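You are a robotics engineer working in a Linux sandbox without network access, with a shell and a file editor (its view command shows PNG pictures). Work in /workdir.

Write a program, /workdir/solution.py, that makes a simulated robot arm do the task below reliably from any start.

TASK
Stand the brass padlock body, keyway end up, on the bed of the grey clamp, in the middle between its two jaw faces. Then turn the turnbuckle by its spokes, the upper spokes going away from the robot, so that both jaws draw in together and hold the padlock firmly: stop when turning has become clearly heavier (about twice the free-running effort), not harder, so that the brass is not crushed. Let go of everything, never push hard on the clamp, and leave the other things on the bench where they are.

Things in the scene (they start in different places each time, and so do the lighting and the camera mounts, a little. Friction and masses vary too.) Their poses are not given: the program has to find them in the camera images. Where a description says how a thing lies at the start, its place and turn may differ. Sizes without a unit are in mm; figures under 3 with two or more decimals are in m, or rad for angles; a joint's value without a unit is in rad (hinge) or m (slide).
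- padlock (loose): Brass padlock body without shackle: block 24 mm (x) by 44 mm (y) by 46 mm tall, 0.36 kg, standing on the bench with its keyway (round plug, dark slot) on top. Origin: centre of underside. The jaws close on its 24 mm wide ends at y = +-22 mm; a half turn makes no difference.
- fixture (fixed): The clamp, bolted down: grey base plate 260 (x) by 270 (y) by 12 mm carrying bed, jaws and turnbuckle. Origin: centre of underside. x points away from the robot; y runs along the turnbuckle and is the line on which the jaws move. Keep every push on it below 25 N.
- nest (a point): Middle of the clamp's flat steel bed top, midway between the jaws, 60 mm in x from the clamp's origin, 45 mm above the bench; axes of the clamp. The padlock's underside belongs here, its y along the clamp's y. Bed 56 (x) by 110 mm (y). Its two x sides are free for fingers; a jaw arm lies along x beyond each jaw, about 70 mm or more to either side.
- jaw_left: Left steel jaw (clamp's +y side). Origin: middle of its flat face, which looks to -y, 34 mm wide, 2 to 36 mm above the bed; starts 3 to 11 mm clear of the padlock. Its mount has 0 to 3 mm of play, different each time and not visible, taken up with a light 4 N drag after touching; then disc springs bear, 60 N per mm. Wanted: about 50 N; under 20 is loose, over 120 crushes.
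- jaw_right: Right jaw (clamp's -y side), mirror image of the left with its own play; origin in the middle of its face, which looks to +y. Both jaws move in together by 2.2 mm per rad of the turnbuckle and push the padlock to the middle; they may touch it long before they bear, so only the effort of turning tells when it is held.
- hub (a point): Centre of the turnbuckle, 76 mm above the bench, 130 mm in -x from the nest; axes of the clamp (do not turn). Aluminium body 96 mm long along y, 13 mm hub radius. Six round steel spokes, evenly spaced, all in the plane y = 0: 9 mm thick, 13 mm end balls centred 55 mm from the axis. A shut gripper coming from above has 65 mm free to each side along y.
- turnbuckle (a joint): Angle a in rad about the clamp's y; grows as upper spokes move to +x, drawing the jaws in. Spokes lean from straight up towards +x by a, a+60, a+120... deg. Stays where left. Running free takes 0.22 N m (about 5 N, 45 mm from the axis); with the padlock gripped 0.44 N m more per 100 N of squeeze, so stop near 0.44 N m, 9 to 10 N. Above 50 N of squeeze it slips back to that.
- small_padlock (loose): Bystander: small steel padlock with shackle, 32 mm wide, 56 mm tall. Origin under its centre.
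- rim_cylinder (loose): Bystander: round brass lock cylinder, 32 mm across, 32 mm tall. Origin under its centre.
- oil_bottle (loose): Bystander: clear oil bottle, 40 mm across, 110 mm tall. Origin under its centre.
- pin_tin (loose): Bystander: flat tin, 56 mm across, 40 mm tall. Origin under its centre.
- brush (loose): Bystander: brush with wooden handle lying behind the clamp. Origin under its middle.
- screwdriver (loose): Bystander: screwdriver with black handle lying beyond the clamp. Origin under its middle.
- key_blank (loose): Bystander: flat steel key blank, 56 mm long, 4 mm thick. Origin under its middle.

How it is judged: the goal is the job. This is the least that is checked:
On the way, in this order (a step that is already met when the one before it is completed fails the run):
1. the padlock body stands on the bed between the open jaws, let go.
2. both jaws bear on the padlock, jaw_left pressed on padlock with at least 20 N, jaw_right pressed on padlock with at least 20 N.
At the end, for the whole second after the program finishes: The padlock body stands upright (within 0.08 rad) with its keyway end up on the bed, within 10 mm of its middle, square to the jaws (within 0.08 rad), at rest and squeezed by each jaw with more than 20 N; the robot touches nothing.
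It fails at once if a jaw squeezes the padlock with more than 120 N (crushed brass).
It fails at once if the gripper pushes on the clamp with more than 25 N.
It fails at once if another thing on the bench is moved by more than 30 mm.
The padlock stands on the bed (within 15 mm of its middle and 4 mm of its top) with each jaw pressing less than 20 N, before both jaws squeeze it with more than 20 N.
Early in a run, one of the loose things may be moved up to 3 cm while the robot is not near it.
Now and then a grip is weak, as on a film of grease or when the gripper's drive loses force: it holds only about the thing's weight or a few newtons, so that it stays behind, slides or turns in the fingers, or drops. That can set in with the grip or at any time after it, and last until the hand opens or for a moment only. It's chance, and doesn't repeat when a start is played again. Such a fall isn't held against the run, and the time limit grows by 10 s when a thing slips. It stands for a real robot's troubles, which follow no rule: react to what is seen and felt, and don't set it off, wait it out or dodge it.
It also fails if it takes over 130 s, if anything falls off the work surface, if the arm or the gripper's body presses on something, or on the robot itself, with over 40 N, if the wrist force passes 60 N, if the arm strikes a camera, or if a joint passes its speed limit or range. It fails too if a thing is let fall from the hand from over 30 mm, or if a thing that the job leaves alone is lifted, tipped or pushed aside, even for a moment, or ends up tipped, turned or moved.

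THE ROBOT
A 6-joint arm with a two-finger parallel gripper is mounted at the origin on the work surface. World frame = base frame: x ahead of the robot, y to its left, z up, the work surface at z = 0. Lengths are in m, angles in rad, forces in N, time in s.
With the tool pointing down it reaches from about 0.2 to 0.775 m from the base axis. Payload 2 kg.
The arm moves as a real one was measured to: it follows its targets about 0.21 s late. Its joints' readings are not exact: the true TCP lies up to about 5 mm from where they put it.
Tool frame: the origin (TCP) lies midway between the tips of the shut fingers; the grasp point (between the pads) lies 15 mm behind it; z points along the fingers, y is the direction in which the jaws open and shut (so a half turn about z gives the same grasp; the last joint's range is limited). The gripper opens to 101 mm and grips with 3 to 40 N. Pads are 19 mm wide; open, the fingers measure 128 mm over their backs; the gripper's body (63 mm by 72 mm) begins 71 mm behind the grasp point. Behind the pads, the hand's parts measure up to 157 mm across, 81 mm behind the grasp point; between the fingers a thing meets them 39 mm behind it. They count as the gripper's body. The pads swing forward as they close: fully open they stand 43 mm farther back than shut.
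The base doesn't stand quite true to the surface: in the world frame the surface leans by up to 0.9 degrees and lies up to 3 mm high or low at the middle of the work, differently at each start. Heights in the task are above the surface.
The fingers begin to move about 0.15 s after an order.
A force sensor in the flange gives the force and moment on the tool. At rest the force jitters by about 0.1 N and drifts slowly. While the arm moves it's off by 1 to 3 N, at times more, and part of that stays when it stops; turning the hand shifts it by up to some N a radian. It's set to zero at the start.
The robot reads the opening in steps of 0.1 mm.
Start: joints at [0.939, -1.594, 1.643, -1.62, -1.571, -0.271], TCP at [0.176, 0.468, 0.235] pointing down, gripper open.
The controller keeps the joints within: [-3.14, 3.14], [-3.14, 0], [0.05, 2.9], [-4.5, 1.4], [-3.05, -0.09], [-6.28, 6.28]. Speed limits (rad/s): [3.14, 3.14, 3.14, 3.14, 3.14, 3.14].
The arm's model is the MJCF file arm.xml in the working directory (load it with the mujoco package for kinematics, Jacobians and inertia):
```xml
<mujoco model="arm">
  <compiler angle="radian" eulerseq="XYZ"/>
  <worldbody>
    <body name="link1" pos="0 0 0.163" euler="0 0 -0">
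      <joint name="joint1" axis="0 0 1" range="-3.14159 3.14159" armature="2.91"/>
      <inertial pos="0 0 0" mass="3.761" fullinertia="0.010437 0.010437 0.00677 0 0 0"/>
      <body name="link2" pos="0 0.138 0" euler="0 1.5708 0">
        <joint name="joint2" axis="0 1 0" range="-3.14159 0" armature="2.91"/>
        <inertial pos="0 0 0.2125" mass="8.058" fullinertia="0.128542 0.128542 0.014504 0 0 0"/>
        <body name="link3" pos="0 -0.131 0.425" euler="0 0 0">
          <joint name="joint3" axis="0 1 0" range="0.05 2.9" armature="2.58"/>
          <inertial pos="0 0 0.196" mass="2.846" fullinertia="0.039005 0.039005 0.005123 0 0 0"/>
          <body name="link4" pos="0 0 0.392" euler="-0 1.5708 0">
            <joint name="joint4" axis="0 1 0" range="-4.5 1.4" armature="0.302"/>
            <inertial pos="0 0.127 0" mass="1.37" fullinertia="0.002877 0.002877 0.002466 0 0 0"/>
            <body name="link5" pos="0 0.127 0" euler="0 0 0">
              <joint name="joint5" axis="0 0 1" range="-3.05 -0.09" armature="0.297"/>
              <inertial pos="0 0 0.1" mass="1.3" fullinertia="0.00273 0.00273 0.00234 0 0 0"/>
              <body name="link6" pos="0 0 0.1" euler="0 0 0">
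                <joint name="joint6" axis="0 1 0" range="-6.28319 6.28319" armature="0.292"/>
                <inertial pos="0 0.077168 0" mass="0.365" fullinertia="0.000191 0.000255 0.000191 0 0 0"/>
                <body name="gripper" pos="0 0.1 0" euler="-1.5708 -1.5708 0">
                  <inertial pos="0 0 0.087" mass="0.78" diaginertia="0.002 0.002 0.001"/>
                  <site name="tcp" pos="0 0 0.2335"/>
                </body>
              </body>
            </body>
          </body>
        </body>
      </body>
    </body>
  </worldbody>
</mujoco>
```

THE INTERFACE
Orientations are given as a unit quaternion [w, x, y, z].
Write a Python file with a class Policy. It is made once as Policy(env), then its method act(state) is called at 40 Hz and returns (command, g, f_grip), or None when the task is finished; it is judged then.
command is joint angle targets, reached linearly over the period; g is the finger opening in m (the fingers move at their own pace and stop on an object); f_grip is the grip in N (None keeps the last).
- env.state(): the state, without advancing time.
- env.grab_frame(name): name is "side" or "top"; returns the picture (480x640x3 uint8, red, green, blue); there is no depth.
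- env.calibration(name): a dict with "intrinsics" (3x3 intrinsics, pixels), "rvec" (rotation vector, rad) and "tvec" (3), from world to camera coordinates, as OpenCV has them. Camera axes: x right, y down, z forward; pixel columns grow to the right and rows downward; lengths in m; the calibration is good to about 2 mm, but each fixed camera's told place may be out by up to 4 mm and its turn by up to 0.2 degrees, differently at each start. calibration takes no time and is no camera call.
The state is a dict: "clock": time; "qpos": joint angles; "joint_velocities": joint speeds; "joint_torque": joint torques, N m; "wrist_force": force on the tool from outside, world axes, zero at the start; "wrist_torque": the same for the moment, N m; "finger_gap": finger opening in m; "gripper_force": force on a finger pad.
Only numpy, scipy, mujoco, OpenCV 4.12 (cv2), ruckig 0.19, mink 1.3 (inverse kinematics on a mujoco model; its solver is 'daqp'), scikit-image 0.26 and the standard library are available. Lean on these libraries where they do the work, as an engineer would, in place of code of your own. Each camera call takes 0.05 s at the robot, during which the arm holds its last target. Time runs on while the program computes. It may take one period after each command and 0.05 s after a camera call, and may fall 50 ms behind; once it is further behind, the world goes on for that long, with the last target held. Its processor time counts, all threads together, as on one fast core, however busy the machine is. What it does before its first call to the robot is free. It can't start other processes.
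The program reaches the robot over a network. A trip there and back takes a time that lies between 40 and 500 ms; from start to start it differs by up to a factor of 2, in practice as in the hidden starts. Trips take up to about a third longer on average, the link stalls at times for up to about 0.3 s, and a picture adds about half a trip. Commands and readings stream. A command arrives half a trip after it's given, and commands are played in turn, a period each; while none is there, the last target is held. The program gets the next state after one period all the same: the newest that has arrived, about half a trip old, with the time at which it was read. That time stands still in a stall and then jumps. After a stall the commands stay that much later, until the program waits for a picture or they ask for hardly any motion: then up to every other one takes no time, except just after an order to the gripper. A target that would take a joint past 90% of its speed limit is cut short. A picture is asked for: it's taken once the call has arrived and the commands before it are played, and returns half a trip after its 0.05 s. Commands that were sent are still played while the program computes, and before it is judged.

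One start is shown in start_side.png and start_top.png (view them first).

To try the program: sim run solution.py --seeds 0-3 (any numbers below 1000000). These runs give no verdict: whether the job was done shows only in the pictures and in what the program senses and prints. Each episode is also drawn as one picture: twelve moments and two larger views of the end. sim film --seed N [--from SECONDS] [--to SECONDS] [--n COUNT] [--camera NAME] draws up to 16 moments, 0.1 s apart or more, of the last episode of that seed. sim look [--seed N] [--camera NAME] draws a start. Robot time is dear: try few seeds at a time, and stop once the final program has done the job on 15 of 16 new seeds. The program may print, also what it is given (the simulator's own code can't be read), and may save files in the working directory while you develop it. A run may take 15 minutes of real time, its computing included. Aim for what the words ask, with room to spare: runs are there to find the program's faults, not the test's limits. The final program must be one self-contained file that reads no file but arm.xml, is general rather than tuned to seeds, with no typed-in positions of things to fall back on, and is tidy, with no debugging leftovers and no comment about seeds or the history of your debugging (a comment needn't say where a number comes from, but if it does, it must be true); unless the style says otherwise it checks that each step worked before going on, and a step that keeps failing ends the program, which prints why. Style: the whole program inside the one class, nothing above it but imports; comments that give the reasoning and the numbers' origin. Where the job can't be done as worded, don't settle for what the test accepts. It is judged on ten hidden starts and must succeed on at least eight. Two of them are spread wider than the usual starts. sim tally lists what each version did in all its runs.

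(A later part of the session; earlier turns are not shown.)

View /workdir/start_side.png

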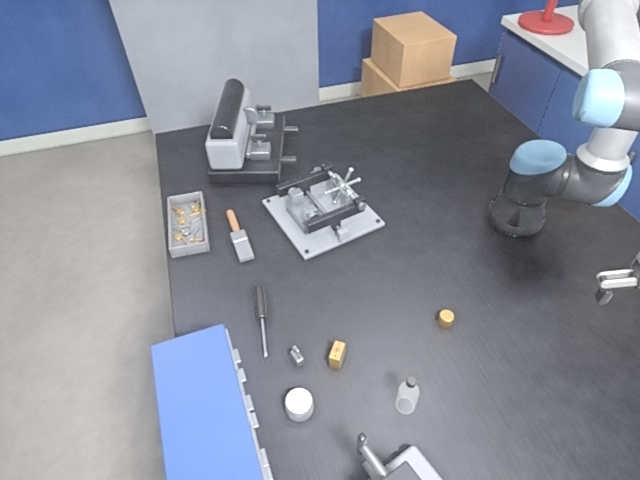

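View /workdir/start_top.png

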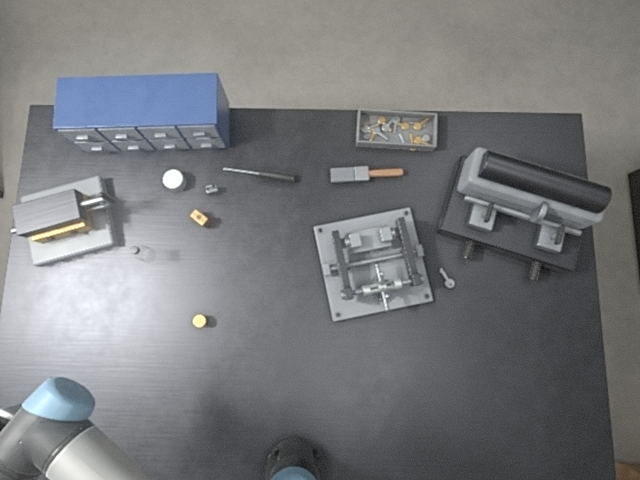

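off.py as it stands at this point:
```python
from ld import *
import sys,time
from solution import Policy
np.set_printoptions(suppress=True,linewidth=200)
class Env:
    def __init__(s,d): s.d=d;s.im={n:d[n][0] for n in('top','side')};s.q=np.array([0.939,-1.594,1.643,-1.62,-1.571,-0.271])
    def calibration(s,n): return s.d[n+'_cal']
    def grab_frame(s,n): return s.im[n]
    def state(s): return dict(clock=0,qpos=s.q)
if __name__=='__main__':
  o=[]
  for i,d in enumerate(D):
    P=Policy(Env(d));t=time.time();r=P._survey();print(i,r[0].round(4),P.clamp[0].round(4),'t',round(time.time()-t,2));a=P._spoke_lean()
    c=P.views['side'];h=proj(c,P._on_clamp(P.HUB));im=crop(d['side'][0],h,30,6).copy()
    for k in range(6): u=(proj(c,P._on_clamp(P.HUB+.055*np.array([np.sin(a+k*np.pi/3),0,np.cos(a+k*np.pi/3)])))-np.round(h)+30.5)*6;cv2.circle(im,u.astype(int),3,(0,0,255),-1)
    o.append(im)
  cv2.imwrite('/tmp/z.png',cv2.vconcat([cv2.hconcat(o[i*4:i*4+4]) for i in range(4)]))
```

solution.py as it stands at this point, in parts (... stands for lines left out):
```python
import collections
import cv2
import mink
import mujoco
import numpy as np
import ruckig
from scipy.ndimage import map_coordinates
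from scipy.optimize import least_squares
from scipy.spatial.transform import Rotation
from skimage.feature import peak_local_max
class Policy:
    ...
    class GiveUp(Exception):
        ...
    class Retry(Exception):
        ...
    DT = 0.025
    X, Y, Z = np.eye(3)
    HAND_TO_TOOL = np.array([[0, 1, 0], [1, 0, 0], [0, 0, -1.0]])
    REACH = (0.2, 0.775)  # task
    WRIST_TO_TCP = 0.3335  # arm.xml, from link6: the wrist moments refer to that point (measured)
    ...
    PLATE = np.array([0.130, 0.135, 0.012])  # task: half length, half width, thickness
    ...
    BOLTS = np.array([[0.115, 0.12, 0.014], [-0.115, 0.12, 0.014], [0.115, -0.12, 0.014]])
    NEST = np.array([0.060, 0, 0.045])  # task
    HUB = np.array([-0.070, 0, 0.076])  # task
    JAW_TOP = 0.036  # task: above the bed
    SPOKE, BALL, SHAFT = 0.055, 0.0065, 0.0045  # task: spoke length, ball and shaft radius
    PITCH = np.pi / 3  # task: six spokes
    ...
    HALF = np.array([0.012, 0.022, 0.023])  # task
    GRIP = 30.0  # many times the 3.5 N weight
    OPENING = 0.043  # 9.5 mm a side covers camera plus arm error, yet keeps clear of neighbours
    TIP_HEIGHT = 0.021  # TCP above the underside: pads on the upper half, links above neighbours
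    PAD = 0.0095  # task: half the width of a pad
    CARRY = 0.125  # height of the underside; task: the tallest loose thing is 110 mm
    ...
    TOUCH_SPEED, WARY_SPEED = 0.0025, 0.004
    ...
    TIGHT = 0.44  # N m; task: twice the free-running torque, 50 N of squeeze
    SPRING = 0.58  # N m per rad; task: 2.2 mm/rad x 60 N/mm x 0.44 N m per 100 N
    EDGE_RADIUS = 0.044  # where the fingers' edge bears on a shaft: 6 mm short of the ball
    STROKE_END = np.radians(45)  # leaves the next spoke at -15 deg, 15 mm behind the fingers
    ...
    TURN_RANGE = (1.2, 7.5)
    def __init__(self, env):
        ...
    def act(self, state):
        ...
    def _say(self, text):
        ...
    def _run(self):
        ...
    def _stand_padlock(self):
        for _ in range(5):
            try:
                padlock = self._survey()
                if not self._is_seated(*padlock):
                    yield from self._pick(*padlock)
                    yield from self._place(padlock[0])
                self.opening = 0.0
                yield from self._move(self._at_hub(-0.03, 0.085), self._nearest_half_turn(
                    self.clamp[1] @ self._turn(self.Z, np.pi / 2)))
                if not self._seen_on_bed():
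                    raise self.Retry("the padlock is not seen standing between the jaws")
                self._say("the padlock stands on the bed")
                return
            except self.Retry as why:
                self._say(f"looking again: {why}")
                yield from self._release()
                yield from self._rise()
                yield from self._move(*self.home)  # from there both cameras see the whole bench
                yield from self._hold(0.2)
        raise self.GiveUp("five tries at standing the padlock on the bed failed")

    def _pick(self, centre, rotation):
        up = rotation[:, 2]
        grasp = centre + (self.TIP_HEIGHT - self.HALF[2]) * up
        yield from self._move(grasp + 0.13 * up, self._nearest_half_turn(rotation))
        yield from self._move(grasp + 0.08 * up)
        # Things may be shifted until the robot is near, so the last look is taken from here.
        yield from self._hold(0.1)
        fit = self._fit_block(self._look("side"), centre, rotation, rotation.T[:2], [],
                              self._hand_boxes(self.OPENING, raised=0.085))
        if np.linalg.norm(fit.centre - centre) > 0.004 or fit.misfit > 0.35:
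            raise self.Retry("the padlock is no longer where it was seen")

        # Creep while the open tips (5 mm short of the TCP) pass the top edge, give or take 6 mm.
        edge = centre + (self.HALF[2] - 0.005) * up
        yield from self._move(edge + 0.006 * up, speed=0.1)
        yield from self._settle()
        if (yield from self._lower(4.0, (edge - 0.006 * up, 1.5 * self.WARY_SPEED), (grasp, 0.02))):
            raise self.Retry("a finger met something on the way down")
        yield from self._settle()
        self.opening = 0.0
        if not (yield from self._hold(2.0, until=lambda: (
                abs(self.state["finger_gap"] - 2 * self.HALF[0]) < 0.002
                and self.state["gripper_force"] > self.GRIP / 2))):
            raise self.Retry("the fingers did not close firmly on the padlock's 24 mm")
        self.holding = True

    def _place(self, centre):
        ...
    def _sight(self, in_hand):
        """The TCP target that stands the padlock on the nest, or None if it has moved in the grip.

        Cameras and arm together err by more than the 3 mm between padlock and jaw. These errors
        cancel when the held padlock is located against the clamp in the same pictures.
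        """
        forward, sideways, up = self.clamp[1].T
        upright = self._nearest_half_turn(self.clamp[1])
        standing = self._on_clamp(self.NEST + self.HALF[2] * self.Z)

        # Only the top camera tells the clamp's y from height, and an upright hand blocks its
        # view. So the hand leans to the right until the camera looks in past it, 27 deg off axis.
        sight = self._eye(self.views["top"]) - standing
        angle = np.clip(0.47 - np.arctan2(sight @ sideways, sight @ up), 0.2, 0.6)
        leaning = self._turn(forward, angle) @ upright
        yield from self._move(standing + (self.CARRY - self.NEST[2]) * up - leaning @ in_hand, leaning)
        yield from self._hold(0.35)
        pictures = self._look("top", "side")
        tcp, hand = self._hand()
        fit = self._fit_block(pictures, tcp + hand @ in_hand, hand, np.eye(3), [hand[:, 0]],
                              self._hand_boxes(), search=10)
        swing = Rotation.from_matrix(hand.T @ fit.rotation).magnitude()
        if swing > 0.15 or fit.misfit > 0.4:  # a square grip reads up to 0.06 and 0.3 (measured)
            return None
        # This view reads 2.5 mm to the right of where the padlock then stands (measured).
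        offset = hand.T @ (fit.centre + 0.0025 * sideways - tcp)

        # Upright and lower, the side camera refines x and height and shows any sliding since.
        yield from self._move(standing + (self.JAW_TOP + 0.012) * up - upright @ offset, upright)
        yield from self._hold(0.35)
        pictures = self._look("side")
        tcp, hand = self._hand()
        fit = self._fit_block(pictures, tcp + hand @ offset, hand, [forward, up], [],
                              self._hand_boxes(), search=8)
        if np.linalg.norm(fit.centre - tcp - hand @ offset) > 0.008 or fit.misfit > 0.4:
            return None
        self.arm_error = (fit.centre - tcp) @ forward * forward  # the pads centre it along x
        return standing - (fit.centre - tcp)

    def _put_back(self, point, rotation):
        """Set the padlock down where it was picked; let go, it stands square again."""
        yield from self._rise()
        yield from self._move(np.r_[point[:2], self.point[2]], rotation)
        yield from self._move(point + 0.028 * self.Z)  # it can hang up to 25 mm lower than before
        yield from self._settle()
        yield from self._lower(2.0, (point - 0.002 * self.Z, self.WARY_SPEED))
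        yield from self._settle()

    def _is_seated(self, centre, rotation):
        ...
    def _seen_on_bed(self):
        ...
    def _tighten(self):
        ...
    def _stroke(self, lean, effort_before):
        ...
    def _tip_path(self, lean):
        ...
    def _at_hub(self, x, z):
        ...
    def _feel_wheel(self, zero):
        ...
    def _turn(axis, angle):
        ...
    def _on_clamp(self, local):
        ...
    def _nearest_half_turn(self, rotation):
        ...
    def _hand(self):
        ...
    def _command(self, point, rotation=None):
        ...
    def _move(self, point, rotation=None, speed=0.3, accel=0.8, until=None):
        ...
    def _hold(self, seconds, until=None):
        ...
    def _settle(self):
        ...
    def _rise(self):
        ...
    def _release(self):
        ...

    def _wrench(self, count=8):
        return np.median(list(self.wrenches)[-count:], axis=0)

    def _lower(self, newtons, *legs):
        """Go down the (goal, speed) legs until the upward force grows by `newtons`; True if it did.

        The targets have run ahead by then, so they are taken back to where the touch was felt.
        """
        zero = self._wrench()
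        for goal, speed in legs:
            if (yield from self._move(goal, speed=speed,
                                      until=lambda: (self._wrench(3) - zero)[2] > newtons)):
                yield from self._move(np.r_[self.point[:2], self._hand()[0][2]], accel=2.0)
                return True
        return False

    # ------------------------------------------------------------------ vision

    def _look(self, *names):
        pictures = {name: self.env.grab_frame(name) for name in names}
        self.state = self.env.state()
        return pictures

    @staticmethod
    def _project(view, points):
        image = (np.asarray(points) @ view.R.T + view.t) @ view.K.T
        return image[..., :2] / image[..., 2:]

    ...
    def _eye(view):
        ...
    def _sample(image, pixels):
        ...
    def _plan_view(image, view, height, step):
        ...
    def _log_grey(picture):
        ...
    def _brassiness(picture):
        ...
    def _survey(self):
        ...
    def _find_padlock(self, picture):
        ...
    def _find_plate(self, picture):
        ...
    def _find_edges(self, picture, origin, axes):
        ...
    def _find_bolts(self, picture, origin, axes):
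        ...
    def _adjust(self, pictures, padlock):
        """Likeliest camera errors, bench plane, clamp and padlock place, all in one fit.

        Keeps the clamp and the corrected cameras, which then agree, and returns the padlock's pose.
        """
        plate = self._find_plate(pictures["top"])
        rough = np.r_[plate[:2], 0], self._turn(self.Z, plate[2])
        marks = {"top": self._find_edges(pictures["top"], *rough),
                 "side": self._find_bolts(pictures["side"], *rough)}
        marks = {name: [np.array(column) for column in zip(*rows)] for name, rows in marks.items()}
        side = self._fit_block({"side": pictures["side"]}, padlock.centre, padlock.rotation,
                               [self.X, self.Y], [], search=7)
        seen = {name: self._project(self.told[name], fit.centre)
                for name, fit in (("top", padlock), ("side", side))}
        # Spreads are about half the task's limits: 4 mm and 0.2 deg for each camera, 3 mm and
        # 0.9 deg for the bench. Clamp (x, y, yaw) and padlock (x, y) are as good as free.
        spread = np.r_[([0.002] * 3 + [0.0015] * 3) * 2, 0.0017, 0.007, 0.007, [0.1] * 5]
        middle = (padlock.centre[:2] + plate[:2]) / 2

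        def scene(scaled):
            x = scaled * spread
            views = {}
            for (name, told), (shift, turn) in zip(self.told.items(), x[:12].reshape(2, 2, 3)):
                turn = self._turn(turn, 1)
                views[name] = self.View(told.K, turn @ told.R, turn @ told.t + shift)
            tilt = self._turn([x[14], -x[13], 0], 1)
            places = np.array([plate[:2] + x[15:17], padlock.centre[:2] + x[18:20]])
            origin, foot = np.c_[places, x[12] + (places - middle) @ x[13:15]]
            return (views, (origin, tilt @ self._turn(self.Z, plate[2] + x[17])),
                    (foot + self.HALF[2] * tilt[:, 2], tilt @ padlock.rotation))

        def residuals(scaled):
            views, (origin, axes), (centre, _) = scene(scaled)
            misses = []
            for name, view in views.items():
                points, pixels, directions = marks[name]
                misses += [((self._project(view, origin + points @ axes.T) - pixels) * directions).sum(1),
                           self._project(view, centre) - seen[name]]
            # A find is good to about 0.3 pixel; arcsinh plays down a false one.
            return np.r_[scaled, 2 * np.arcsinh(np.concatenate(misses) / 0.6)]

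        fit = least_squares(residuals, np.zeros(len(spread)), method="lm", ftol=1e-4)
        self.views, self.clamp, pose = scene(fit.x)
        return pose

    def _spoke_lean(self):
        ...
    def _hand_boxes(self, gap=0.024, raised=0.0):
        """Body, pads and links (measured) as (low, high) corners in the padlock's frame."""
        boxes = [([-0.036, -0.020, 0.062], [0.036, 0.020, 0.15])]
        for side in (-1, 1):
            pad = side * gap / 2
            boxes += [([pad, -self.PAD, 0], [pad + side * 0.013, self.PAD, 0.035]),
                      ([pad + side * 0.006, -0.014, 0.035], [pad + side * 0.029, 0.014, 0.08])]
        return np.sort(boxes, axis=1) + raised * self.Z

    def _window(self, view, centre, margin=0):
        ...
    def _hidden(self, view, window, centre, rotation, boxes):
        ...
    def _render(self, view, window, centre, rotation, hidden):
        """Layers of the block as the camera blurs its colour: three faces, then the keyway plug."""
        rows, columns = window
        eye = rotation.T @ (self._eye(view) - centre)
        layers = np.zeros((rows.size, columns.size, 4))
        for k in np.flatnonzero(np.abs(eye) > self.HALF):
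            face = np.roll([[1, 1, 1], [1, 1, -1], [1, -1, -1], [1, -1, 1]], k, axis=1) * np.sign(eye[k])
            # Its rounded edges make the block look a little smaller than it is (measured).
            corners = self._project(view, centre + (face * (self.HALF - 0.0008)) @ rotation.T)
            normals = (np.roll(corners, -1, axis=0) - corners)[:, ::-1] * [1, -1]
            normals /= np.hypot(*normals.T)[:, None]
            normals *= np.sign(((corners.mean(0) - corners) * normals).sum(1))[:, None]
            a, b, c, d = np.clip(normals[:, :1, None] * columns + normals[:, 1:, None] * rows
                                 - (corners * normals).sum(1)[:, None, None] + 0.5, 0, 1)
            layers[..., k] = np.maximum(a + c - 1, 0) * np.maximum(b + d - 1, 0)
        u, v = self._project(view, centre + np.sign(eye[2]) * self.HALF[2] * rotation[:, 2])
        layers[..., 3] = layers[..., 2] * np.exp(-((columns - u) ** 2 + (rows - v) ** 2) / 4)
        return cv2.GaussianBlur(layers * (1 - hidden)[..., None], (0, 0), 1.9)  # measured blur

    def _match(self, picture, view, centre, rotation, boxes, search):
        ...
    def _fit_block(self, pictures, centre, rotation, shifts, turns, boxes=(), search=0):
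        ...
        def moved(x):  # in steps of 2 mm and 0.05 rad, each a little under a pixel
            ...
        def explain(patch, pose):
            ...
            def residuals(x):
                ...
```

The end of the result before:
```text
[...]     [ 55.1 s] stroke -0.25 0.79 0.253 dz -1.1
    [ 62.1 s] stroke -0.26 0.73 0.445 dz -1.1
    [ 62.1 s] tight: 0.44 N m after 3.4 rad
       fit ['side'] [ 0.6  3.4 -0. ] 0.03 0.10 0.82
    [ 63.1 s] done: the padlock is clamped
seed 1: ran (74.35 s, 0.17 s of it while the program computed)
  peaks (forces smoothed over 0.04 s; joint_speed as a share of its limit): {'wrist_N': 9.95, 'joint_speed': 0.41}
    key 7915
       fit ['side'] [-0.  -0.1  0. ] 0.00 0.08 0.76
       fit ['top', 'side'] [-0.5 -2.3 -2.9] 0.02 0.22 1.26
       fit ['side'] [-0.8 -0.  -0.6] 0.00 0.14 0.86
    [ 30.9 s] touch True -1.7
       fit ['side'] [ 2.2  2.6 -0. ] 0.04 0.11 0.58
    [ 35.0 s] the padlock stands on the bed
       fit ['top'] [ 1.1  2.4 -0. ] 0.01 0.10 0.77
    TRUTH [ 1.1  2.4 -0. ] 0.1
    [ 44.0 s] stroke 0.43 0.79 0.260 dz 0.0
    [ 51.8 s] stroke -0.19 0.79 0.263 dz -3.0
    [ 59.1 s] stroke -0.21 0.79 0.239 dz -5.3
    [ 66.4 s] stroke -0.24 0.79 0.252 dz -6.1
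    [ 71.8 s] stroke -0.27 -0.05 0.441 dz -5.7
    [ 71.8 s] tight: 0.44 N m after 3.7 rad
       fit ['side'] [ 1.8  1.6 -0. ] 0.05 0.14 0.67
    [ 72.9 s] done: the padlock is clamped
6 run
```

```bash
cd /workdir; cat > t8.py <<'E'
from off import *
out=[]
for fn in sorted(glob.glob('logs/*.pkl'))[3:]:
    f=open(fn,'rb');L=[]
    while 1:
        try:L.append(pickle.load(f))
        except Exception:break
    F=[]
    for l in L:
        if l[0]=='pic':pic=l
        if l[0]=='fit':F.append((pic,l))
    ks=[i for i,(p,l) in enumerate(F) if len(l[1])==2]
    if not ks or len(F)<ks[-1]+4 or F[ks[-1]+3][1][1]!=['top']: continue
    k=ks[-1];tilt,upr,bed,truth=F[k:k+4]
    rel=[l for l in L if l[0]=='st' and l[1]['clock']>upr[0][2]['clock'] and l[1]['finger_gap']>.02 and l[1]['gripper_force']>10][-1][3]
    P=Policy(Env(L[0][1]|dict(top=[0],side=[0])));P.views={n:P.View(*v) for n,v in tilt[0][4].items()};o,A=tilt[0][5]
    refit=lambda c:P._fit_block({n:c[0][1][n] for n in c[1][1]},*c[1][2],**c[1][3])
    T=refit(truth)[0];r=refit(tilt);tcp,H=tilt[0][3];inh=H.T@(tilt[1][2][0]-tcp);tu,Hu=upr[0][3];Tu=T+tu-rel
    first=r[0]-tcp-H@inh;g=tu+Hu@inh+first
    u=P._fit_block(upr[0][1],g,Hu,[A[:,0],A[:,2]],[],P._hand_boxes(),search=8)
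    out.append(np.r_[A.T@first,A.T@(g-Tu),(A.T@(u[0]-g))[[0,2]],(A.T@(u[0]-Tu))[[0,2]]]*1e3);print(fn[-8:-4],out[-1].round(1))
out=np.array(out);print(out[:12].mean(0).round(1),out[12:].mean(0).round(1));print(out.std(0).round(1))
X=np.c_[out[:,7],out[:,2],np.arange(len(out))<12,np.ones(len(out))];c=np.linalg.lstsq(X,out[:,4],rcond=None)[0];print(c,np.std(X@c-out[:,4]))
E
python t8.py
```

```text
5238 [ 1.2 -2.7 -2.1  0.4 -3.3  0.1 -0.5 -1.7 -0.1 -1.6]
8715 [ 6.  -2.2 -1.8 -0.5 -0.7 -1.2 -0.6 -0.4 -1.  -1.6]
7915 [-1.  -0.4 -1.8 -1.4 -2.2 -1.  -1.1 -0.5 -2.5 -1.5]
2059 [ 1.4 -3.2 -4.5  1.7 -3.2 -3.4 -0.1 -1.   1.6 -4.4]
2945 [-0.8 -2.2  1.9  0.2 -4.3  1.5 -1.6 -6.3 -1.5 -4.9]
8398 [-1.  -3.  -2.1  0.8 -3.4  1.4 -0.7 -1.8  0.1 -0.5]
8828 [-1.  -2.5  3.5 -0.6 -2.4  4.7 -0.6 -7.7 -1.2 -3. ]
4582 [-0.6 -2.1  0.7  0.9 -2.5  1.2 -1.5 -1.4 -0.6 -0.2]
0256 [ 4.2 -1.3 -3.2  0.5 -1.6 -0.1 -1.3 -1.9 -0.7 -2. ]
4101 [-0.8 -3.3 -0.5  0.1 -2.3  0.7 -0.6 -0.9 -0.4 -0.2]
3544 [ 0.6  1.4 -3.   2.  -2.8 -0.1 -0.7 -1.1  1.3 -1.2]
1413 [ 0.   0.7  2.5 -1.3 -0.   3.2 -0.2 -4.6 -1.6 -1.4]
6955 [ 0.7  1.2 -0.7  0.2  0.3  0.9 -0.4  1.3 -0.2  2.2]
3051 [ 2.2  0.8  1.2  0.5  0.7  2.9 -0.8 -4.1 -0.3 -1.3]
4319 [ 1.2 -1.2 -2.6  0.  -1.   0.9 -0.5 -0.4 -0.4  0.5]
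3407 [-1.4 -1.   1.4 -1.1 -0.1  2.5 -0.3 -2.7 -1.4 -0.2]
7915 [-0.5 -2.3 -2.9 -0.3 -3.7 -1.4 -1.3 -1.7 -1.6 -3.1]
[ 0.7 -1.7 -0.9  0.2 -2.4  0.6 -0.8 -2.5 -0.5 -1.9] [ 0.4 -0.5 -0.7 -0.1 -0.8  1.2 -0.6 -1.5 -0.8 -0.4]
[1.9 1.5 2.2 0.9 1.5 1.9 0.4 2.2 1.  1.7]
[ 0.398841    0.48962868 -1.21407805  0.21589849] 1.0551679321820322
```

```bash
cd /workdir; python - <<'E'
s=open('solution.py').read()
def rep(a,b):
    global s
    assert a in s,a
    s=s.replace(a,b)
a=s.index("        # This view reads 2.5 mm");b=s.index("    def _put_back")
s=s[:a]+'''        offset = upright @ in_hand + fit.centre - (tcp + hand @ in_hand)

        # Upright and lower, the side camera refines x and height and shows any sliding since.
        yield from self._move(standing + (self.JAW_TOP + 0.012) * up - offset, upright)
        yield from self._hold(0.35)
        pictures = self._look("side")
        tcp, hand = self._hand()
        fit = self._fit_block(pictures, tcp + offset, hand, [forward, up], [],
                              self._hand_boxes(), search=8)
        if np.linalg.norm(fit.centre - tcp - offset) > 0.012 or fit.misfit > 0.4:
            return None
        # Along this line of sight the top camera's y and the height at which the padlock was
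        # gripped are about equally good guides (measured), unless it has clearly slid.
        offset, sight = fit.centre - tcp, self._eye(self.views["side"]) - fit.centre
        rise = (offset - hand @ in_hand) @ up
        if abs(rise) < 0.007:
            offset -= 0.4 * rise * sight / (sight @ up)
        self.arm_error = (offset @ forward) * forward  # the pads centre the padlock along x
        return standing - offset

'''+s[b:]
rep('''        yield from self._move(standing + (self.CARRY - self.NEST[2]) * up - leaning @ in_hand, leaning)
''','''        above = standing + (self.CARRY - self.NEST[2]) * up
        yield from self._move(above - upright @ in_hand, upright)
        yield from self._move(above - leaning @ in_hand, leaning)
''')
a=s.index("        The targets have run ahead by then");b=s.index("    # ------------------------------------------------------------------ vision")
s=s[:a]+'''        The targets have run ahead by then, so they are taken back to where the touch was felt.
        Those already sent make a real touch grow further; mere sensor wander does not.
        """
        zero = self._wrench()

        def pressed():
            return (self._wrench(3) - zero)[2]

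        for goal, speed in legs:
            while (yield from self._move(goal, speed=speed, until=lambda: pressed() > newtons)):
                yield from self._move(np.r_[self.point[:2], self._hand()[0][2]], accel=2.0)
                if (yield from self._hold(0.8, until=lambda: pressed() > newtons + 2)):
                    return True
                zero = self._wrench()
        return False

'''+s[b:]
rep('''        for _ in range(5):
            try:
                padlock = self._survey()
                if not self._is_seated(*padlock):
                    yield from self._pick(*padlock)
                    yield from self._place(padlock[0])
''','''        centre = np.full(3, np.inf)
        for _ in range(5):
            try:
                before, (centre, rotation) = centre, self._survey()
                if not self._is_seated(centre, rotation):
                    yield from self._hover(centre, rotation)
                    # Things may be shifted until the robot is near, so take a last look from
                    # here, unless two surveys with a visit between them already agree.
                    if np.linalg.norm(centre - before) > 0.003:
                        self._check_unmoved(centre, rotation)
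                    yield from self._pick(centre, rotation)
                    yield from self._place(centre)
''')
a=s.index("    def _pick(");b=s.index("        # Creep while the open tips")
s=s[:a]+'''    def _hover(self, centre, rotation):
        yield from self._move(centre + 0.13 * rotation[:, 2], self._nearest_half_turn(rotation))
        yield from self._move(centre + 0.08 * rotation[:, 2])
        yield from self._hold(0.1)

    def _check_unmoved(self, centre, rotation):
        fit = self._fit_block(self._look("side"), centre, rotation, rotation.T[:2], [],
                              self._hand_boxes(self.OPENING, raised=0.085))
        if np.linalg.norm(fit.centre - centre) > 0.004 or fit.misfit > 0.35:
            raise self.Retry("the padlock is no longer where it was seen")

    def _pick(self, centre, rotation):
        up = rotation[:, 2]
        grasp = centre + (self.TIP_HEIGHT - self.HALF[2]) * up
'''+s[b:]
rep('''                misses += [((self._project(view, origin + points @ axes.T) - pixels) * directions).sum(1),
                           self._project(view, centre) - seen[name]]
''','''                misses.append(((self._project(view, origin + points @ axes.T) - pixels) * directions).sum(1))
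            misses += [self._project(views[name], centre) - pixel for name, pixel in seen.items()]
''')
rep('''        seen = {name: self._project(self.told[name], fit.centre)
                for name, fit in (("top", padlock), ("side", side))}
''','''        seen = {name: self._project(self.told[name], fit.centre)  # the bottle may spoil the side's
                for name, fit in (("top", padlock), ("side", side)) if fit.misfit < 0.3}
''')
open('solution.py','w').write(s)
E
cat > fault.py <<'E'
    n=0
    def _sight(s,ih):
        s.n+=1; r=yield from super()._sight(ih)
        if s.key=='8398' and s.n==1: return None
        if s.key=='2945' and s.n==1: s.bad=r+.0085*s.clamp[1][:,1]; return s.bad
        s.seat=r; return r
    stay=0; drop=0
    def _command(s,p,R=None):
        q,g,f=super()._command(p,R)
        if s.key=='8828' and s.holding and s.stay<60:
            s.stay+=1
            if p[2]<.07: g=.03
        if s.key=='4101' and s.holding and hasattr(s,'seat') and p[2]-s.seat[2]<.018 and s.drop<60:
            s.drop+=1; g=.034
            return s._hold_then(q,g,f)
        return q,g,f
    def _hold_then(s,q,g,f):
        if s.drop==40: raise s.Retry('injected drop')
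        return q,g,f
E
cat solution.py devtail0.py fault.py > devf.py; sim run devf.py --seeds 4,5,6,10 | grep -vE "drawn|printed"
```

```text
seed 4: ran (99.17 s, 0.26 s of it while the program computed)
  peaks (forces smoothed over 0.04 s; joint_speed as a share of its limit): {'wrist_N': 14.83, 'joint_speed': 0.39}
    key 8398
       fit ['side'] [-0.5  0.5  0. ] 0.00 0.10 1.02
       fit ['top', 'side'] [-0.7 -4.3 -2.5] 0.07 0.34 -0.38
       fit ['side'] [-1.3 -0.  -3.5] 0.00 0.19 1.06
    [ 28.2 s] touch True -4.7
    [ 28.5 s] looking again: the padlock has turned or is sliding in the fingers
       fit ['top'] [-0.6  2.7 -0. ] 0.04 0.33 -4.35
       fit ['top'] [0.5 0.6 0. ] 0.09 0.07 0.83
       fit ['top'] [-0.  -0.1 -0. ] 0.00 0.06 0.84
       fit ['top', 'side'] [-1.  -4.4 -2.3] 0.06 0.31 -0.57
       fit ['side'] [-1.1 -0.  -3.4] 0.00 0.20 1.08
    [ 61.1 s] touch True 0.5
       fit ['side'] [0.8 5.2 0. ] 0.02 0.12 0.68
    [ 65.0 s] the padlock stands on the bed
    [ 70.7 s] stroke 0.15 0.79 0.294 dz 0.0
    [ 77.6 s] stroke -0.16 0.79 0.256 dz -4.5
    [ 84.6 s] stroke -0.24 0.79 0.255 dz -5.7
    [ 91.6 s] stroke -0.25 0.79 0.261 dz -6.1
    [ 96.9 s] stroke -0.26 0.11 0.444 dz -6.1
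    [ 96.9 s] tight: 0.44 N m after 4.2 rad
       fit ['side'] [0.8 2.6 0. ] 0.03 0.13 0.76
    [ 97.8 s] done: the padlock is clamped
seed 5: ran (107.12 s, 0.34 s of it while the program computed)
  peaks (forces smoothed over 0.04 s; joint_speed as a share of its limit): {'wrist_N': 27.65, 'joint_speed': 0.39}
    key 2945
       fit ['side'] [-0.3 -1.   0. ] 0.00 0.11 0.76
       fit ['top', 'side'] [-0.6 -3.3  1.1] 0.08 0.32 0.81
       fit ['side'] [-1.4  0.  -6.4] 0.00 0.20 0.87
    [ 19.7 s] touch True 32.9
    [ 19.7 s] the padlock met the top of a jaw
    [ 24.2 s] touch True 32.9
    [ 24.2 s] the padlock met the top of a jaw
    [ 28.9 s] touch True 32.8
    [ 28.9 s] the padlock met the top of a jaw
    [ 40.8 s] touch True -4.7
    [ 41.6 s] looking again: the padlock does not go between the jaws
       fit ['top'] [-1.9  1.8 -0. ] 0.20 0.29 -3.16
       fit ['top'] [-0.   1.5 -0. ] 0.01 0.06 0.73
       fit ['top'] [-0. -0.  0.] 0.00 0.06 0.73
       fit ['top', 'side'] [-0.9 -4.5  0.3] 0.08 0.31 0.94
       fit ['side'] [-1.  -0.  -5.6] 0.00 0.19 0.74
    [ 74.4 s] touch True -2.9
       fit ['side'] [0.4 4.6 0. ] 0.02 0.10 0.50
    [ 78.2 s] the padlock stands on the bed
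    [ 84.2 s] stroke -0.02 0.79 0.260 dz 0.0
    [ 90.9 s] stroke -0.21 0.79 0.236 dz -2.3
    [ 97.9 s] stroke -0.25 0.79 0.233 dz -2.7
    [104.9 s] stroke -0.26 0.77 0.443 dz -2.7
    [104.9 s] tight: 0.44 N m after 3.9 rad
       fit ['side'] [0.7 2.5 0. ] 0.01 0.10 0.66
    [105.7 s] done: the padlock is clamped
seed 6: ran (93.47 s, 0.31 s of it while the program computed)
  peaks (forces smoothed over 0.04 s; joint_speed as a share of its limit): {'wrist_N': 12.47, 'joint_speed': 0.42}
    key 8828
       fit ['side'] [0.1 0.8 0. ] 0.00 0.16 1.03
    [ 11.2 s] looking again: the padlock slipped out of the fingers
       fit ['top'] [0.9 0.1 0. ] 0.27 0.29 -3.33
       fit ['top'] [-0.6  0.1 -0. ] 0.01 0.08 0.68
       fit ['top'] [-0. -0.  0.] 0.00 0.08 0.68
       fit ['side'] [ 0.4 -0.1  0. ] 0.00 0.12 1.02
    [ 25.8 s] looking again: the padlock slipped out of the fingers
       fit ['top'] [0.7 0.  0. ] 0.25 0.30 -3.40
       fit ['top'] [ 0.2 -0.2  0. ] 0.04 0.07 0.61
       fit ['top'] [ 0. -0.  0.] 0.00 0.07 0.61
       fit ['top', 'side'] [-1.3 -2.3  4.6] 0.05 0.30 -0.54
       fit ['side'] [-1.1  0.  -3.6] 0.00 0.19 0.91
    [ 59.6 s] touch True -0.1
       fit ['side'] [2.5 6.1 0. ] 0.01 0.10 0.70
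    [ 63.9 s] the padlock stands on the bed
    [ 69.1 s] stroke 0.50 0.79 0.280 dz 0.0
    [ 76.4 s] stroke -0.19 0.79 0.256 dz -3.0
    [ 83.8 s] stroke -0.24 0.79 0.243 dz -3.8
    [ 91.0 s] stroke -0.26 0.73 0.442 dz -3.8
    [ 91.0 s] tight: 0.44 N m after 3.4 rad
       fit ['side'] [2.3 3.3 0. ] 0.00 0.09 0.71
    [ 92.0 s] done: the padlock is clamped
seed 10: ran (62.23 s, 0.28 s of it while the program computed)
  peaks (forces smoothed over 0.04 s; joint_speed as a share of its limit): {'wrist_N': 11.66, 'joint_speed': 0.38}
    key 4101
       fit ['side'] [-0.4 -0.2  0. ] 0.00 0.08 0.90
       fit ['top', 'side'] [-0.7 -4.7 -1.6] 0.04 0.21 0.85
       fit ['side'] [-0.6 -0.  -1.4] 0.00 0.15 0.97
    [ 25.1 s] looking again: injected drop
       fit ['top'] [-1.7  0.6 -0. ] 0.28 0.28 -3.58
       fit ['top'] [1.6 0.1 0. ] 0.11 0.08 0.91
       fit ['top'] [-0.6  0.3  0. ] 0.01 0.07 0.81
       fit ['side'] [ 1.8 10.3 -0. ] 0.03 0.11 0.80
    [ 33.4 s] the padlock stands on the bed
    [ 39.1 s] stroke 0.17 0.79 0.262 dz 0.0
    [ 45.9 s] stroke -0.17 0.79 0.250 dz -3.8
    [ 53.0 s] stroke -0.24 0.79 0.241 dz -4.5
    [ 59.9 s] stroke -0.25 0.78 0.442 dz -4.9
    [ 59.9 s] tight: 0.44 N m after 3.8 rad
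       fit ['side'] [ 1.5  4.2 -0. ] 0.02 0.12 0.82
    [ 60.8 s] done: the padlock is clamped
4 run
```

```bash
cd /workdir; cat > t9.py <<'E'
from off import *
ims=[]
for key in '8398 2945 8828 4101 3051 7915'.split():
    L=load(key);F=[]
    for l in L:
        if l[0]=='pic':pic=l
        if l[0]=='fit':F.append((pic,l))
    k=[i for i,(p,l) in enumerate(F) if len(l[1])==2][-1]
    P=Policy(Env(L[0][1]|dict(top=[0],side=[0])));row=[]
    for (pic,l),n in ((F[k],'top'),(F[k],'side'),(F[k+1],'side'),([f for f in F[k+2:] if f[1][1]==['side']][0],'side')):
      r=l[4];v=P.View(*pic[4][n]);uv=proj(v,r[0]);a=crop(pic[1][n],uv,20,8).copy();f=lambda c:((proj(v,r[0]+c@r[1].T)-np.round(uv)+20.5)*8).astype('i4')
      c=np.array([[-1,1,-1],[1,1,-1],[1,1,1],[-1,1,1],[-1,1,-1],[-1,1,1],[-1,-1,1],[1,-1,1],[1,1,1]])*P.HALF*(1 if r[1][1,1]>0 else [-1,-1,1])
      cv2.polylines(a,[f(c)],False,(0,0,255));row.append(a.copy())
      if n=='top':
        for lo,hi in P._hand_boxes(): cv2.polylines(a,[cv2.convexHull(f(np.array(np.meshgrid(*zip(lo,hi))).reshape(3,-1).T))],True,(0,255,0))
        row.append(a);row.append(cv2.cvtColor(np.clip((a0:=crop(pic[1][n],uv,20,8).astype(int))[...,1]*4-a0[...,0]*4+60,0,255).astype('u1'),8))
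    ims.append(cv2.hconcat(row))
cv2.imwrite('/tmp/z.png',cv2.vconcat(ims))
E
python t9.py
```

View /tmp/z.png

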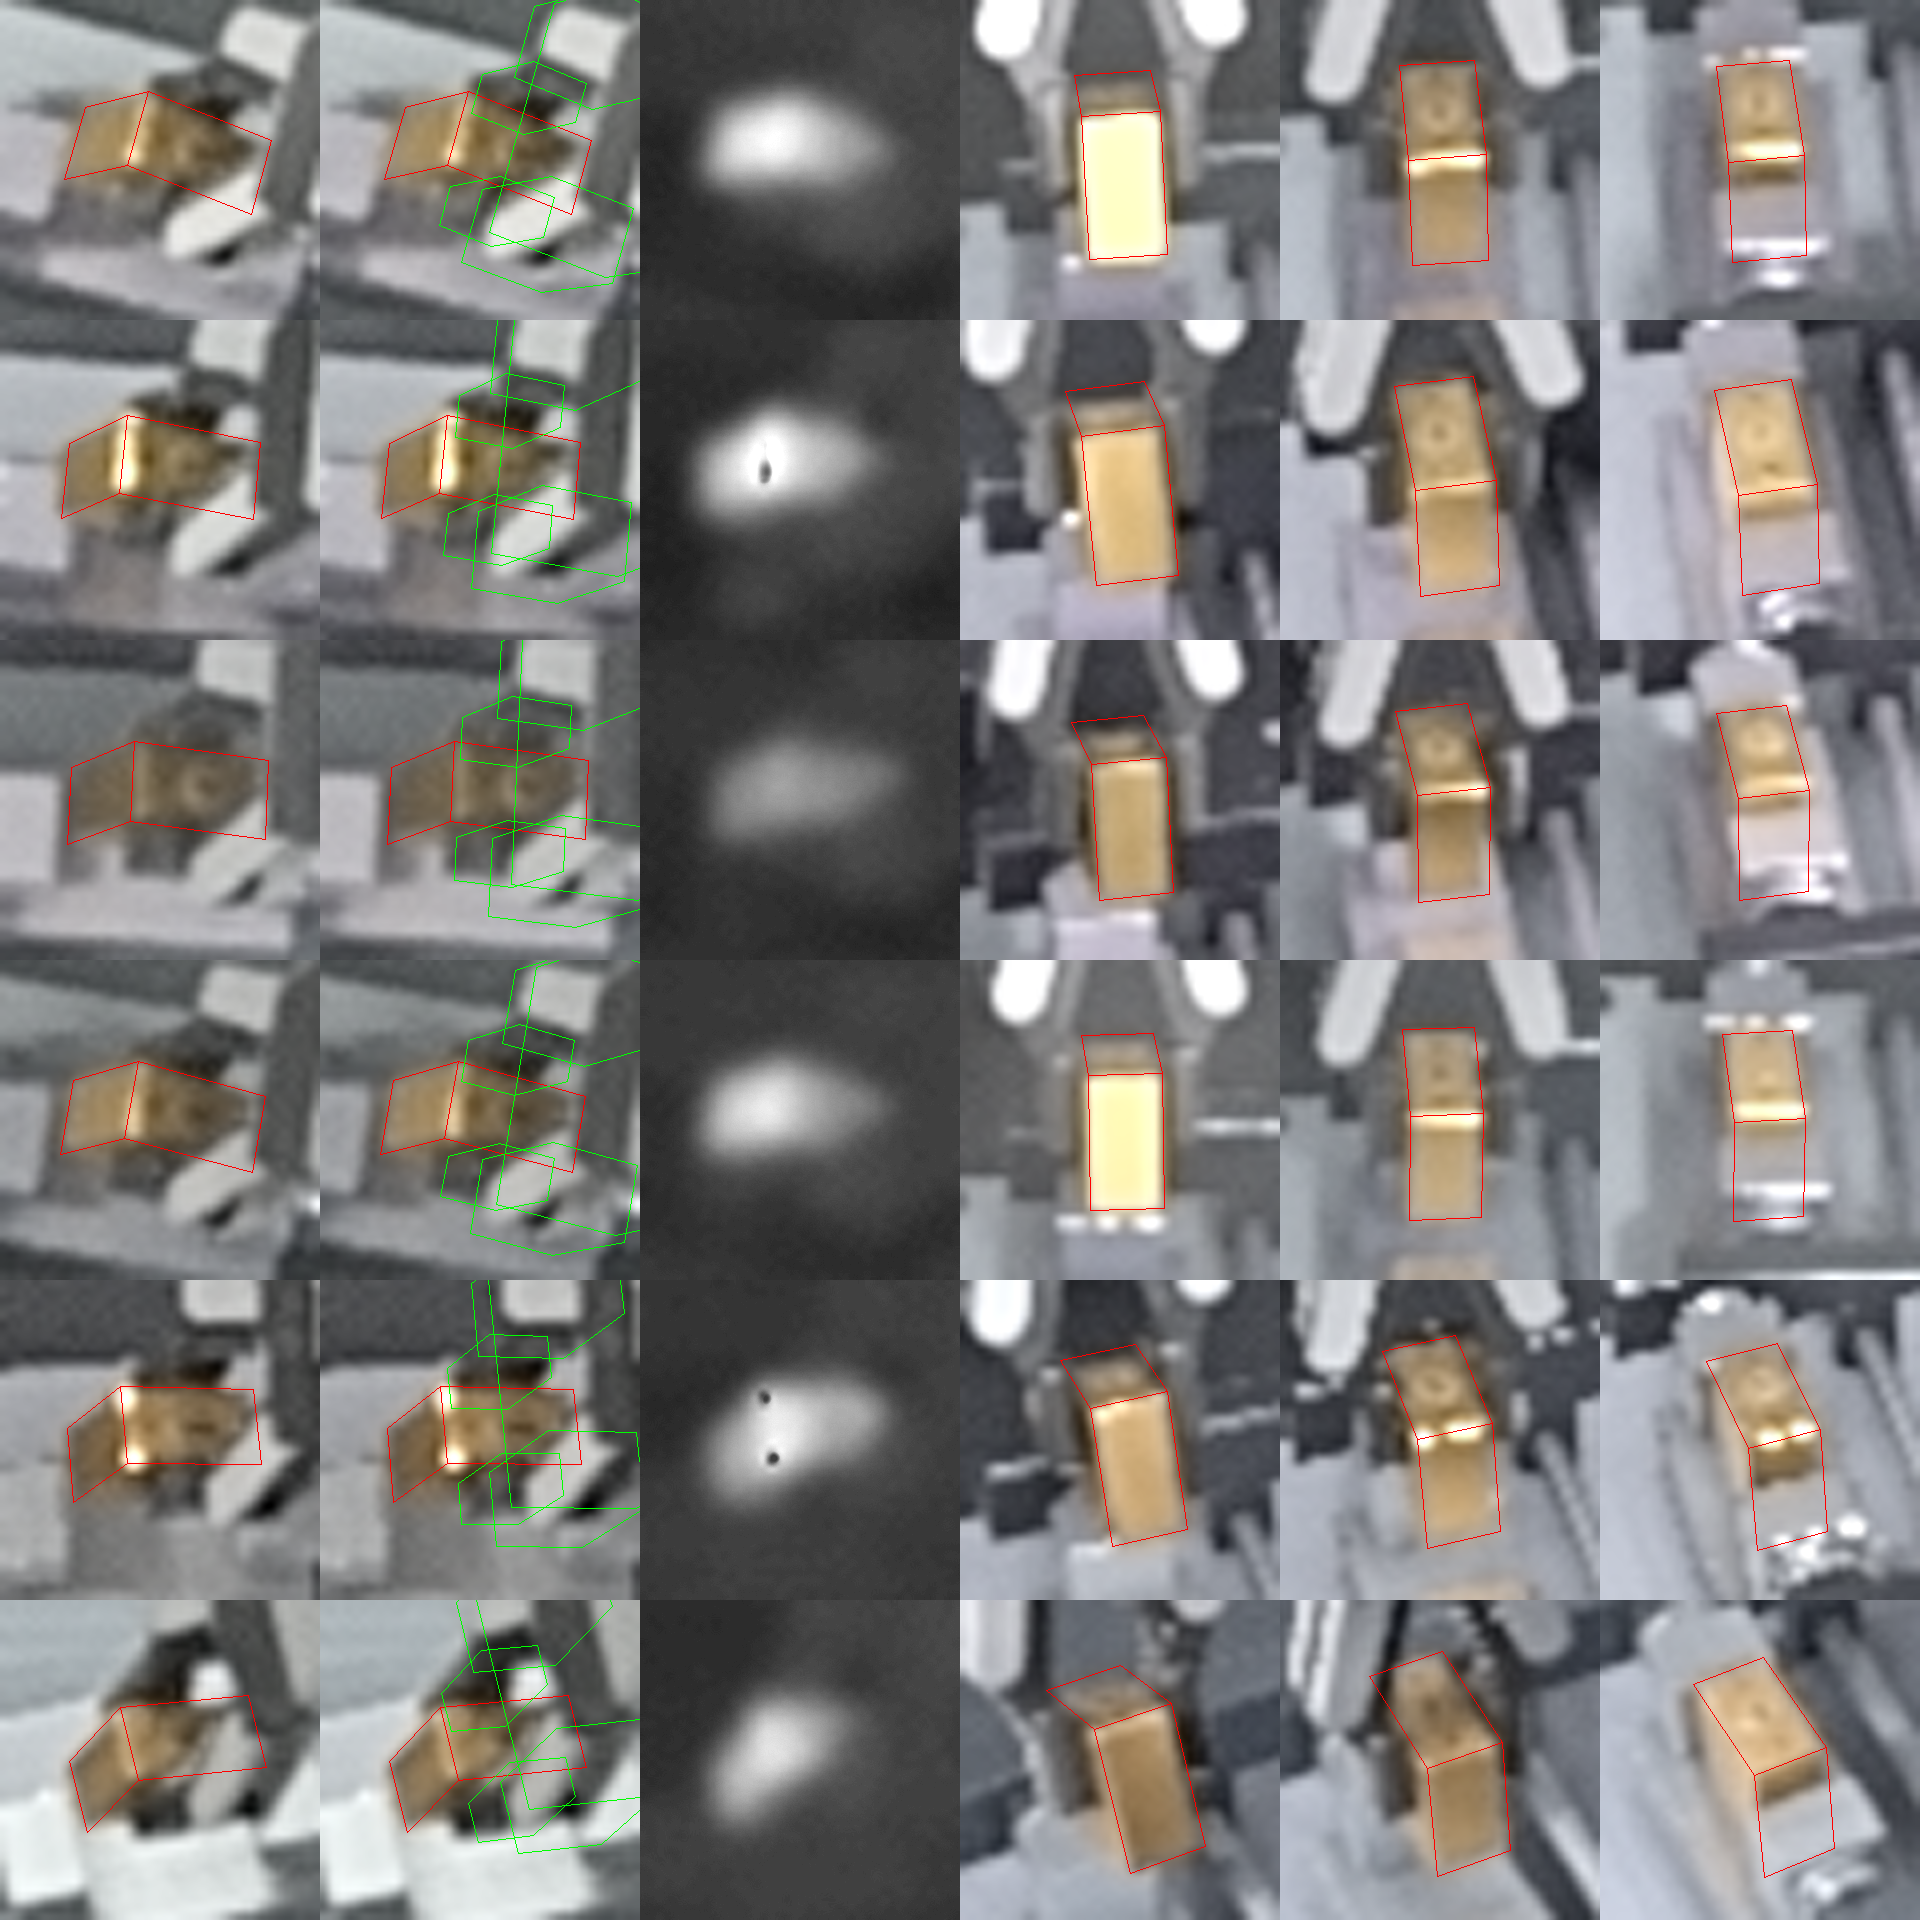

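```bash
cd /workdir; cat > t10.py <<'E'
from off import *
C=[]
for fn in sorted(glob.glob('logs/*.pkl'))[3:]:
    f=open(fn,'rb');L=[]
    while 1:
        try:L.append(pickle.load(f))
        except Exception:break
    F=[]
    for l in L:
        if l[0]=='pic':pic=l
        if l[0]=='fit':F.append((pic,l))
    ks=[i for i,(p,l) in enumerate(F) if len(l[1])==2]
    if not ks or len(F)<ks[-1]+4 or F[ks[-1]+3][1][1]!=['top'] or len(F[ks[-1]+3][0][1])>1: continue
    k=ks[-1];tilt,upr,bed,truth=F[k:k+4]
    rel=[l for l in L if l[0]=='st' and l[1]['clock']>upr[0][2]['clock'] and l[1]['finger_gap']>.02 and l[1]['gripper_force']>10][-1][3]
    C.append((L[0][1],tilt,upr,truth,rel))
src=open('solution.py').read()
def var(name,swing,*reps,show=False):
  s=src
  for a,b in reps:
      assert a in s,a;s=s.replace(a,b)
  g={};exec(s,g);out=[]
  for cal,tilt,upr,truth,rel in C:
    P=g['Policy'](Env(cal|dict(top=[0],side=[0])));P.views={n:P.View(*v) for n,v in tilt[0][4].items()};o,A=tilt[0][5]
    T=P._fit_block(truth[0][1],*truth[1][2],**truth[1][3])[0];tcp,H=tilt[0][3];inh=H.T@(tilt[1][2][0]-tcp);tu,Hu=upr[0][3];Tu=T+tu-rel
    r=P._fit_block(tilt[0][1],tcp+H@inh,H,np.eye(3),[H[:,0]],P._hand_boxes(),search=10);sw=cv2.Rodrigues(H.T@r[1])[0][0,0]*np.sign(H[0,0])
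    if not swing:r=P._fit_block(tilt[0][1],r[0],H,np.eye(3),[],P._hand_boxes())
    first=r[0]-tcp-H@inh;q=tu+Hu@inh+first
    u=P._fit_block(upr[0][1],q,Hu,[A[:,0],A[:,2]],[],P._hand_boxes(),search=8);s_=P._eye(P.views['side'])-u[0];rise=(u[0]-tu-Hu@inh)@A[:,2];fin=u[0]-.4*rise*s_/(s_@A[:,2])
    out.append(np.r_[A.T@(q-Tu),A.T@(u[0]-Tu),A.T@(fin-Tu),sw/10,r[2]/100,u[2]/100]*1e3)
  out=np.array(out);print(name,len(out));print(' ',out.mean(0).round(1),out[-6:].mean(0).round(1));print(' ',out.std(0).round(1),abs(out).max(0).round(1))
  if show:print(out.round(1))
if __name__=='__main__':
  B=("[-0.036, -0.020, 0.062], [0.036, 0.020, 0.15]","[-0.036, -0.013, 0.084], [0.036, 0.013, 0.15]")
  Lk=("[pad + side * 0.006, -0.014, 0.035]","[pad + side * 0.004, -0.014, 0.042]")
  var('now',1);var('body',1,B);var('body noswing',0,B);var('body link noswing',0,B,Lk)
  var('noclip',0,B,("< 250","< 256"))
  for sh in ('0.0004','0.0012'):var(sh,0,B,("HALF - 0.0008","HALF - "+sh))
E
OPENBLAS_NUM_THREADS=1 python t10.py
```

```text
now 17
  [ 0.1 -1.9  0.8 -0.6 -1.9 -1.4 -0.4 -0.6 -0.2 -2.   2.3  1.6] [-0.3 -0.6  1.5 -0.9 -0.6 -0.5 -0.7  0.3  0.4 -2.   2.4  1.5]
  [0.9 1.5 1.9 1.  1.5 1.7 0.9 1.3 1.2 3.2 0.5 0.3] [2.  4.3 4.7 2.5 4.3 4.9 2.1 2.6 3.1 8.3 3.9 2.2]
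body 17
  [ 0.1 -2.1  0.3 -0.7 -2.1 -1.7 -0.5 -0.7 -0.4  0.   1.9  1.6] [-0.3 -0.6  1.4 -1.  -0.6 -1.  -0.7  0.5  0.1 -1.2  1.9  1.5]
  [0.9 1.5 2.3 1.1 1.5 1.4 0.9 1.3 1.  3.4 0.4 0.2] [2.  4.  4.1 2.7 4.  4.3 2.3 2.1 2.2 6.4 2.8 2.1]
body noswing 17
  [ 0.1 -2.2  0.2 -0.7 -2.2 -1.9 -0.5 -0.8 -0.5  0.   2.1  1.6] [-0.4 -0.8  1.  -1.1 -0.8 -1.3 -0.7  0.4 -0.1 -1.2  2.1  1.5]
  [0.9 1.6 2.1 1.1 1.6 1.4 0.9 1.3 1.1 3.4 0.5 0.2] [1.9 4.5 3.8 2.8 4.5 4.5 2.4 2.3 2.3 6.4 3.  2.1]
body link noswing 17
  [ 0.1 -2.   0.4 -0.7 -2.  -1.6 -0.5 -0.6 -0.3 -0.8  2.   1.6] [-0.3 -0.6  1.2 -1.  -0.6 -1.  -0.7  0.5  0.1 -1.8  2.   1.6]
  [0.9 1.5 2.1 1.  1.5 1.4 0.9 1.3 1.  3.3 0.4 0.2] [1.9 4.1 3.8 2.6 4.1 4.4 2.2 2.3 2.2 6.7 2.8 2.1]
noclip 17
  [ 0.1 -2.2  0.2 -0.7 -2.2 -1.8 -0.5 -0.8 -0.4 -0.8  2.1  1.6] [-0.4 -0.9  1.  -1.1 -0.9 -1.3 -0.8  0.3 -0.1 -1.3  2.1  1.6]
  [1.  1.5 2.3 1.1 1.5 1.4 0.9 1.3 1.1 3.7 0.5 0.2] [1.9 4.5 4.  2.8 4.5 4.5 2.4 2.3 2.3 7.8 3.  2.1]
0.0004 17
  [ 0.6 -3.7 -0.3 -0.2 -3.7 -2.8  0.1 -1.8 -1.   2.4  2.1  1.6] [ 0.2 -2.5  0.4 -0.4 -2.5 -2.2 -0.  -0.9 -0.6  1.2  2.1  1.6]
  [0.9 1.4 1.9 1.  1.4 1.7 0.8 1.1 1.2 3.8 0.5 0.2] [2.3 5.8 3.7 2.2 5.8 5.6 1.7 3.4 3.5 8.1 3.1 2.1]
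0.0012 17
  [-0.5 -0.8  0.7 -1.3 -0.8 -1.  -1.1  0.2  0.  -2.7  2.1  1.6] [-1.   0.8  1.6 -1.7  0.8 -0.3 -1.4  1.6  0.5 -3.8  2.1  1.5]
  [1.1 1.8 2.3 1.2 1.8 1.4 1.1 1.5 1.  3.4 0.5 0.2] [2.3 3.4 4.4 3.3 3.4 3.7 3.  3.5 2.2 7.4 3.  2. ]
```

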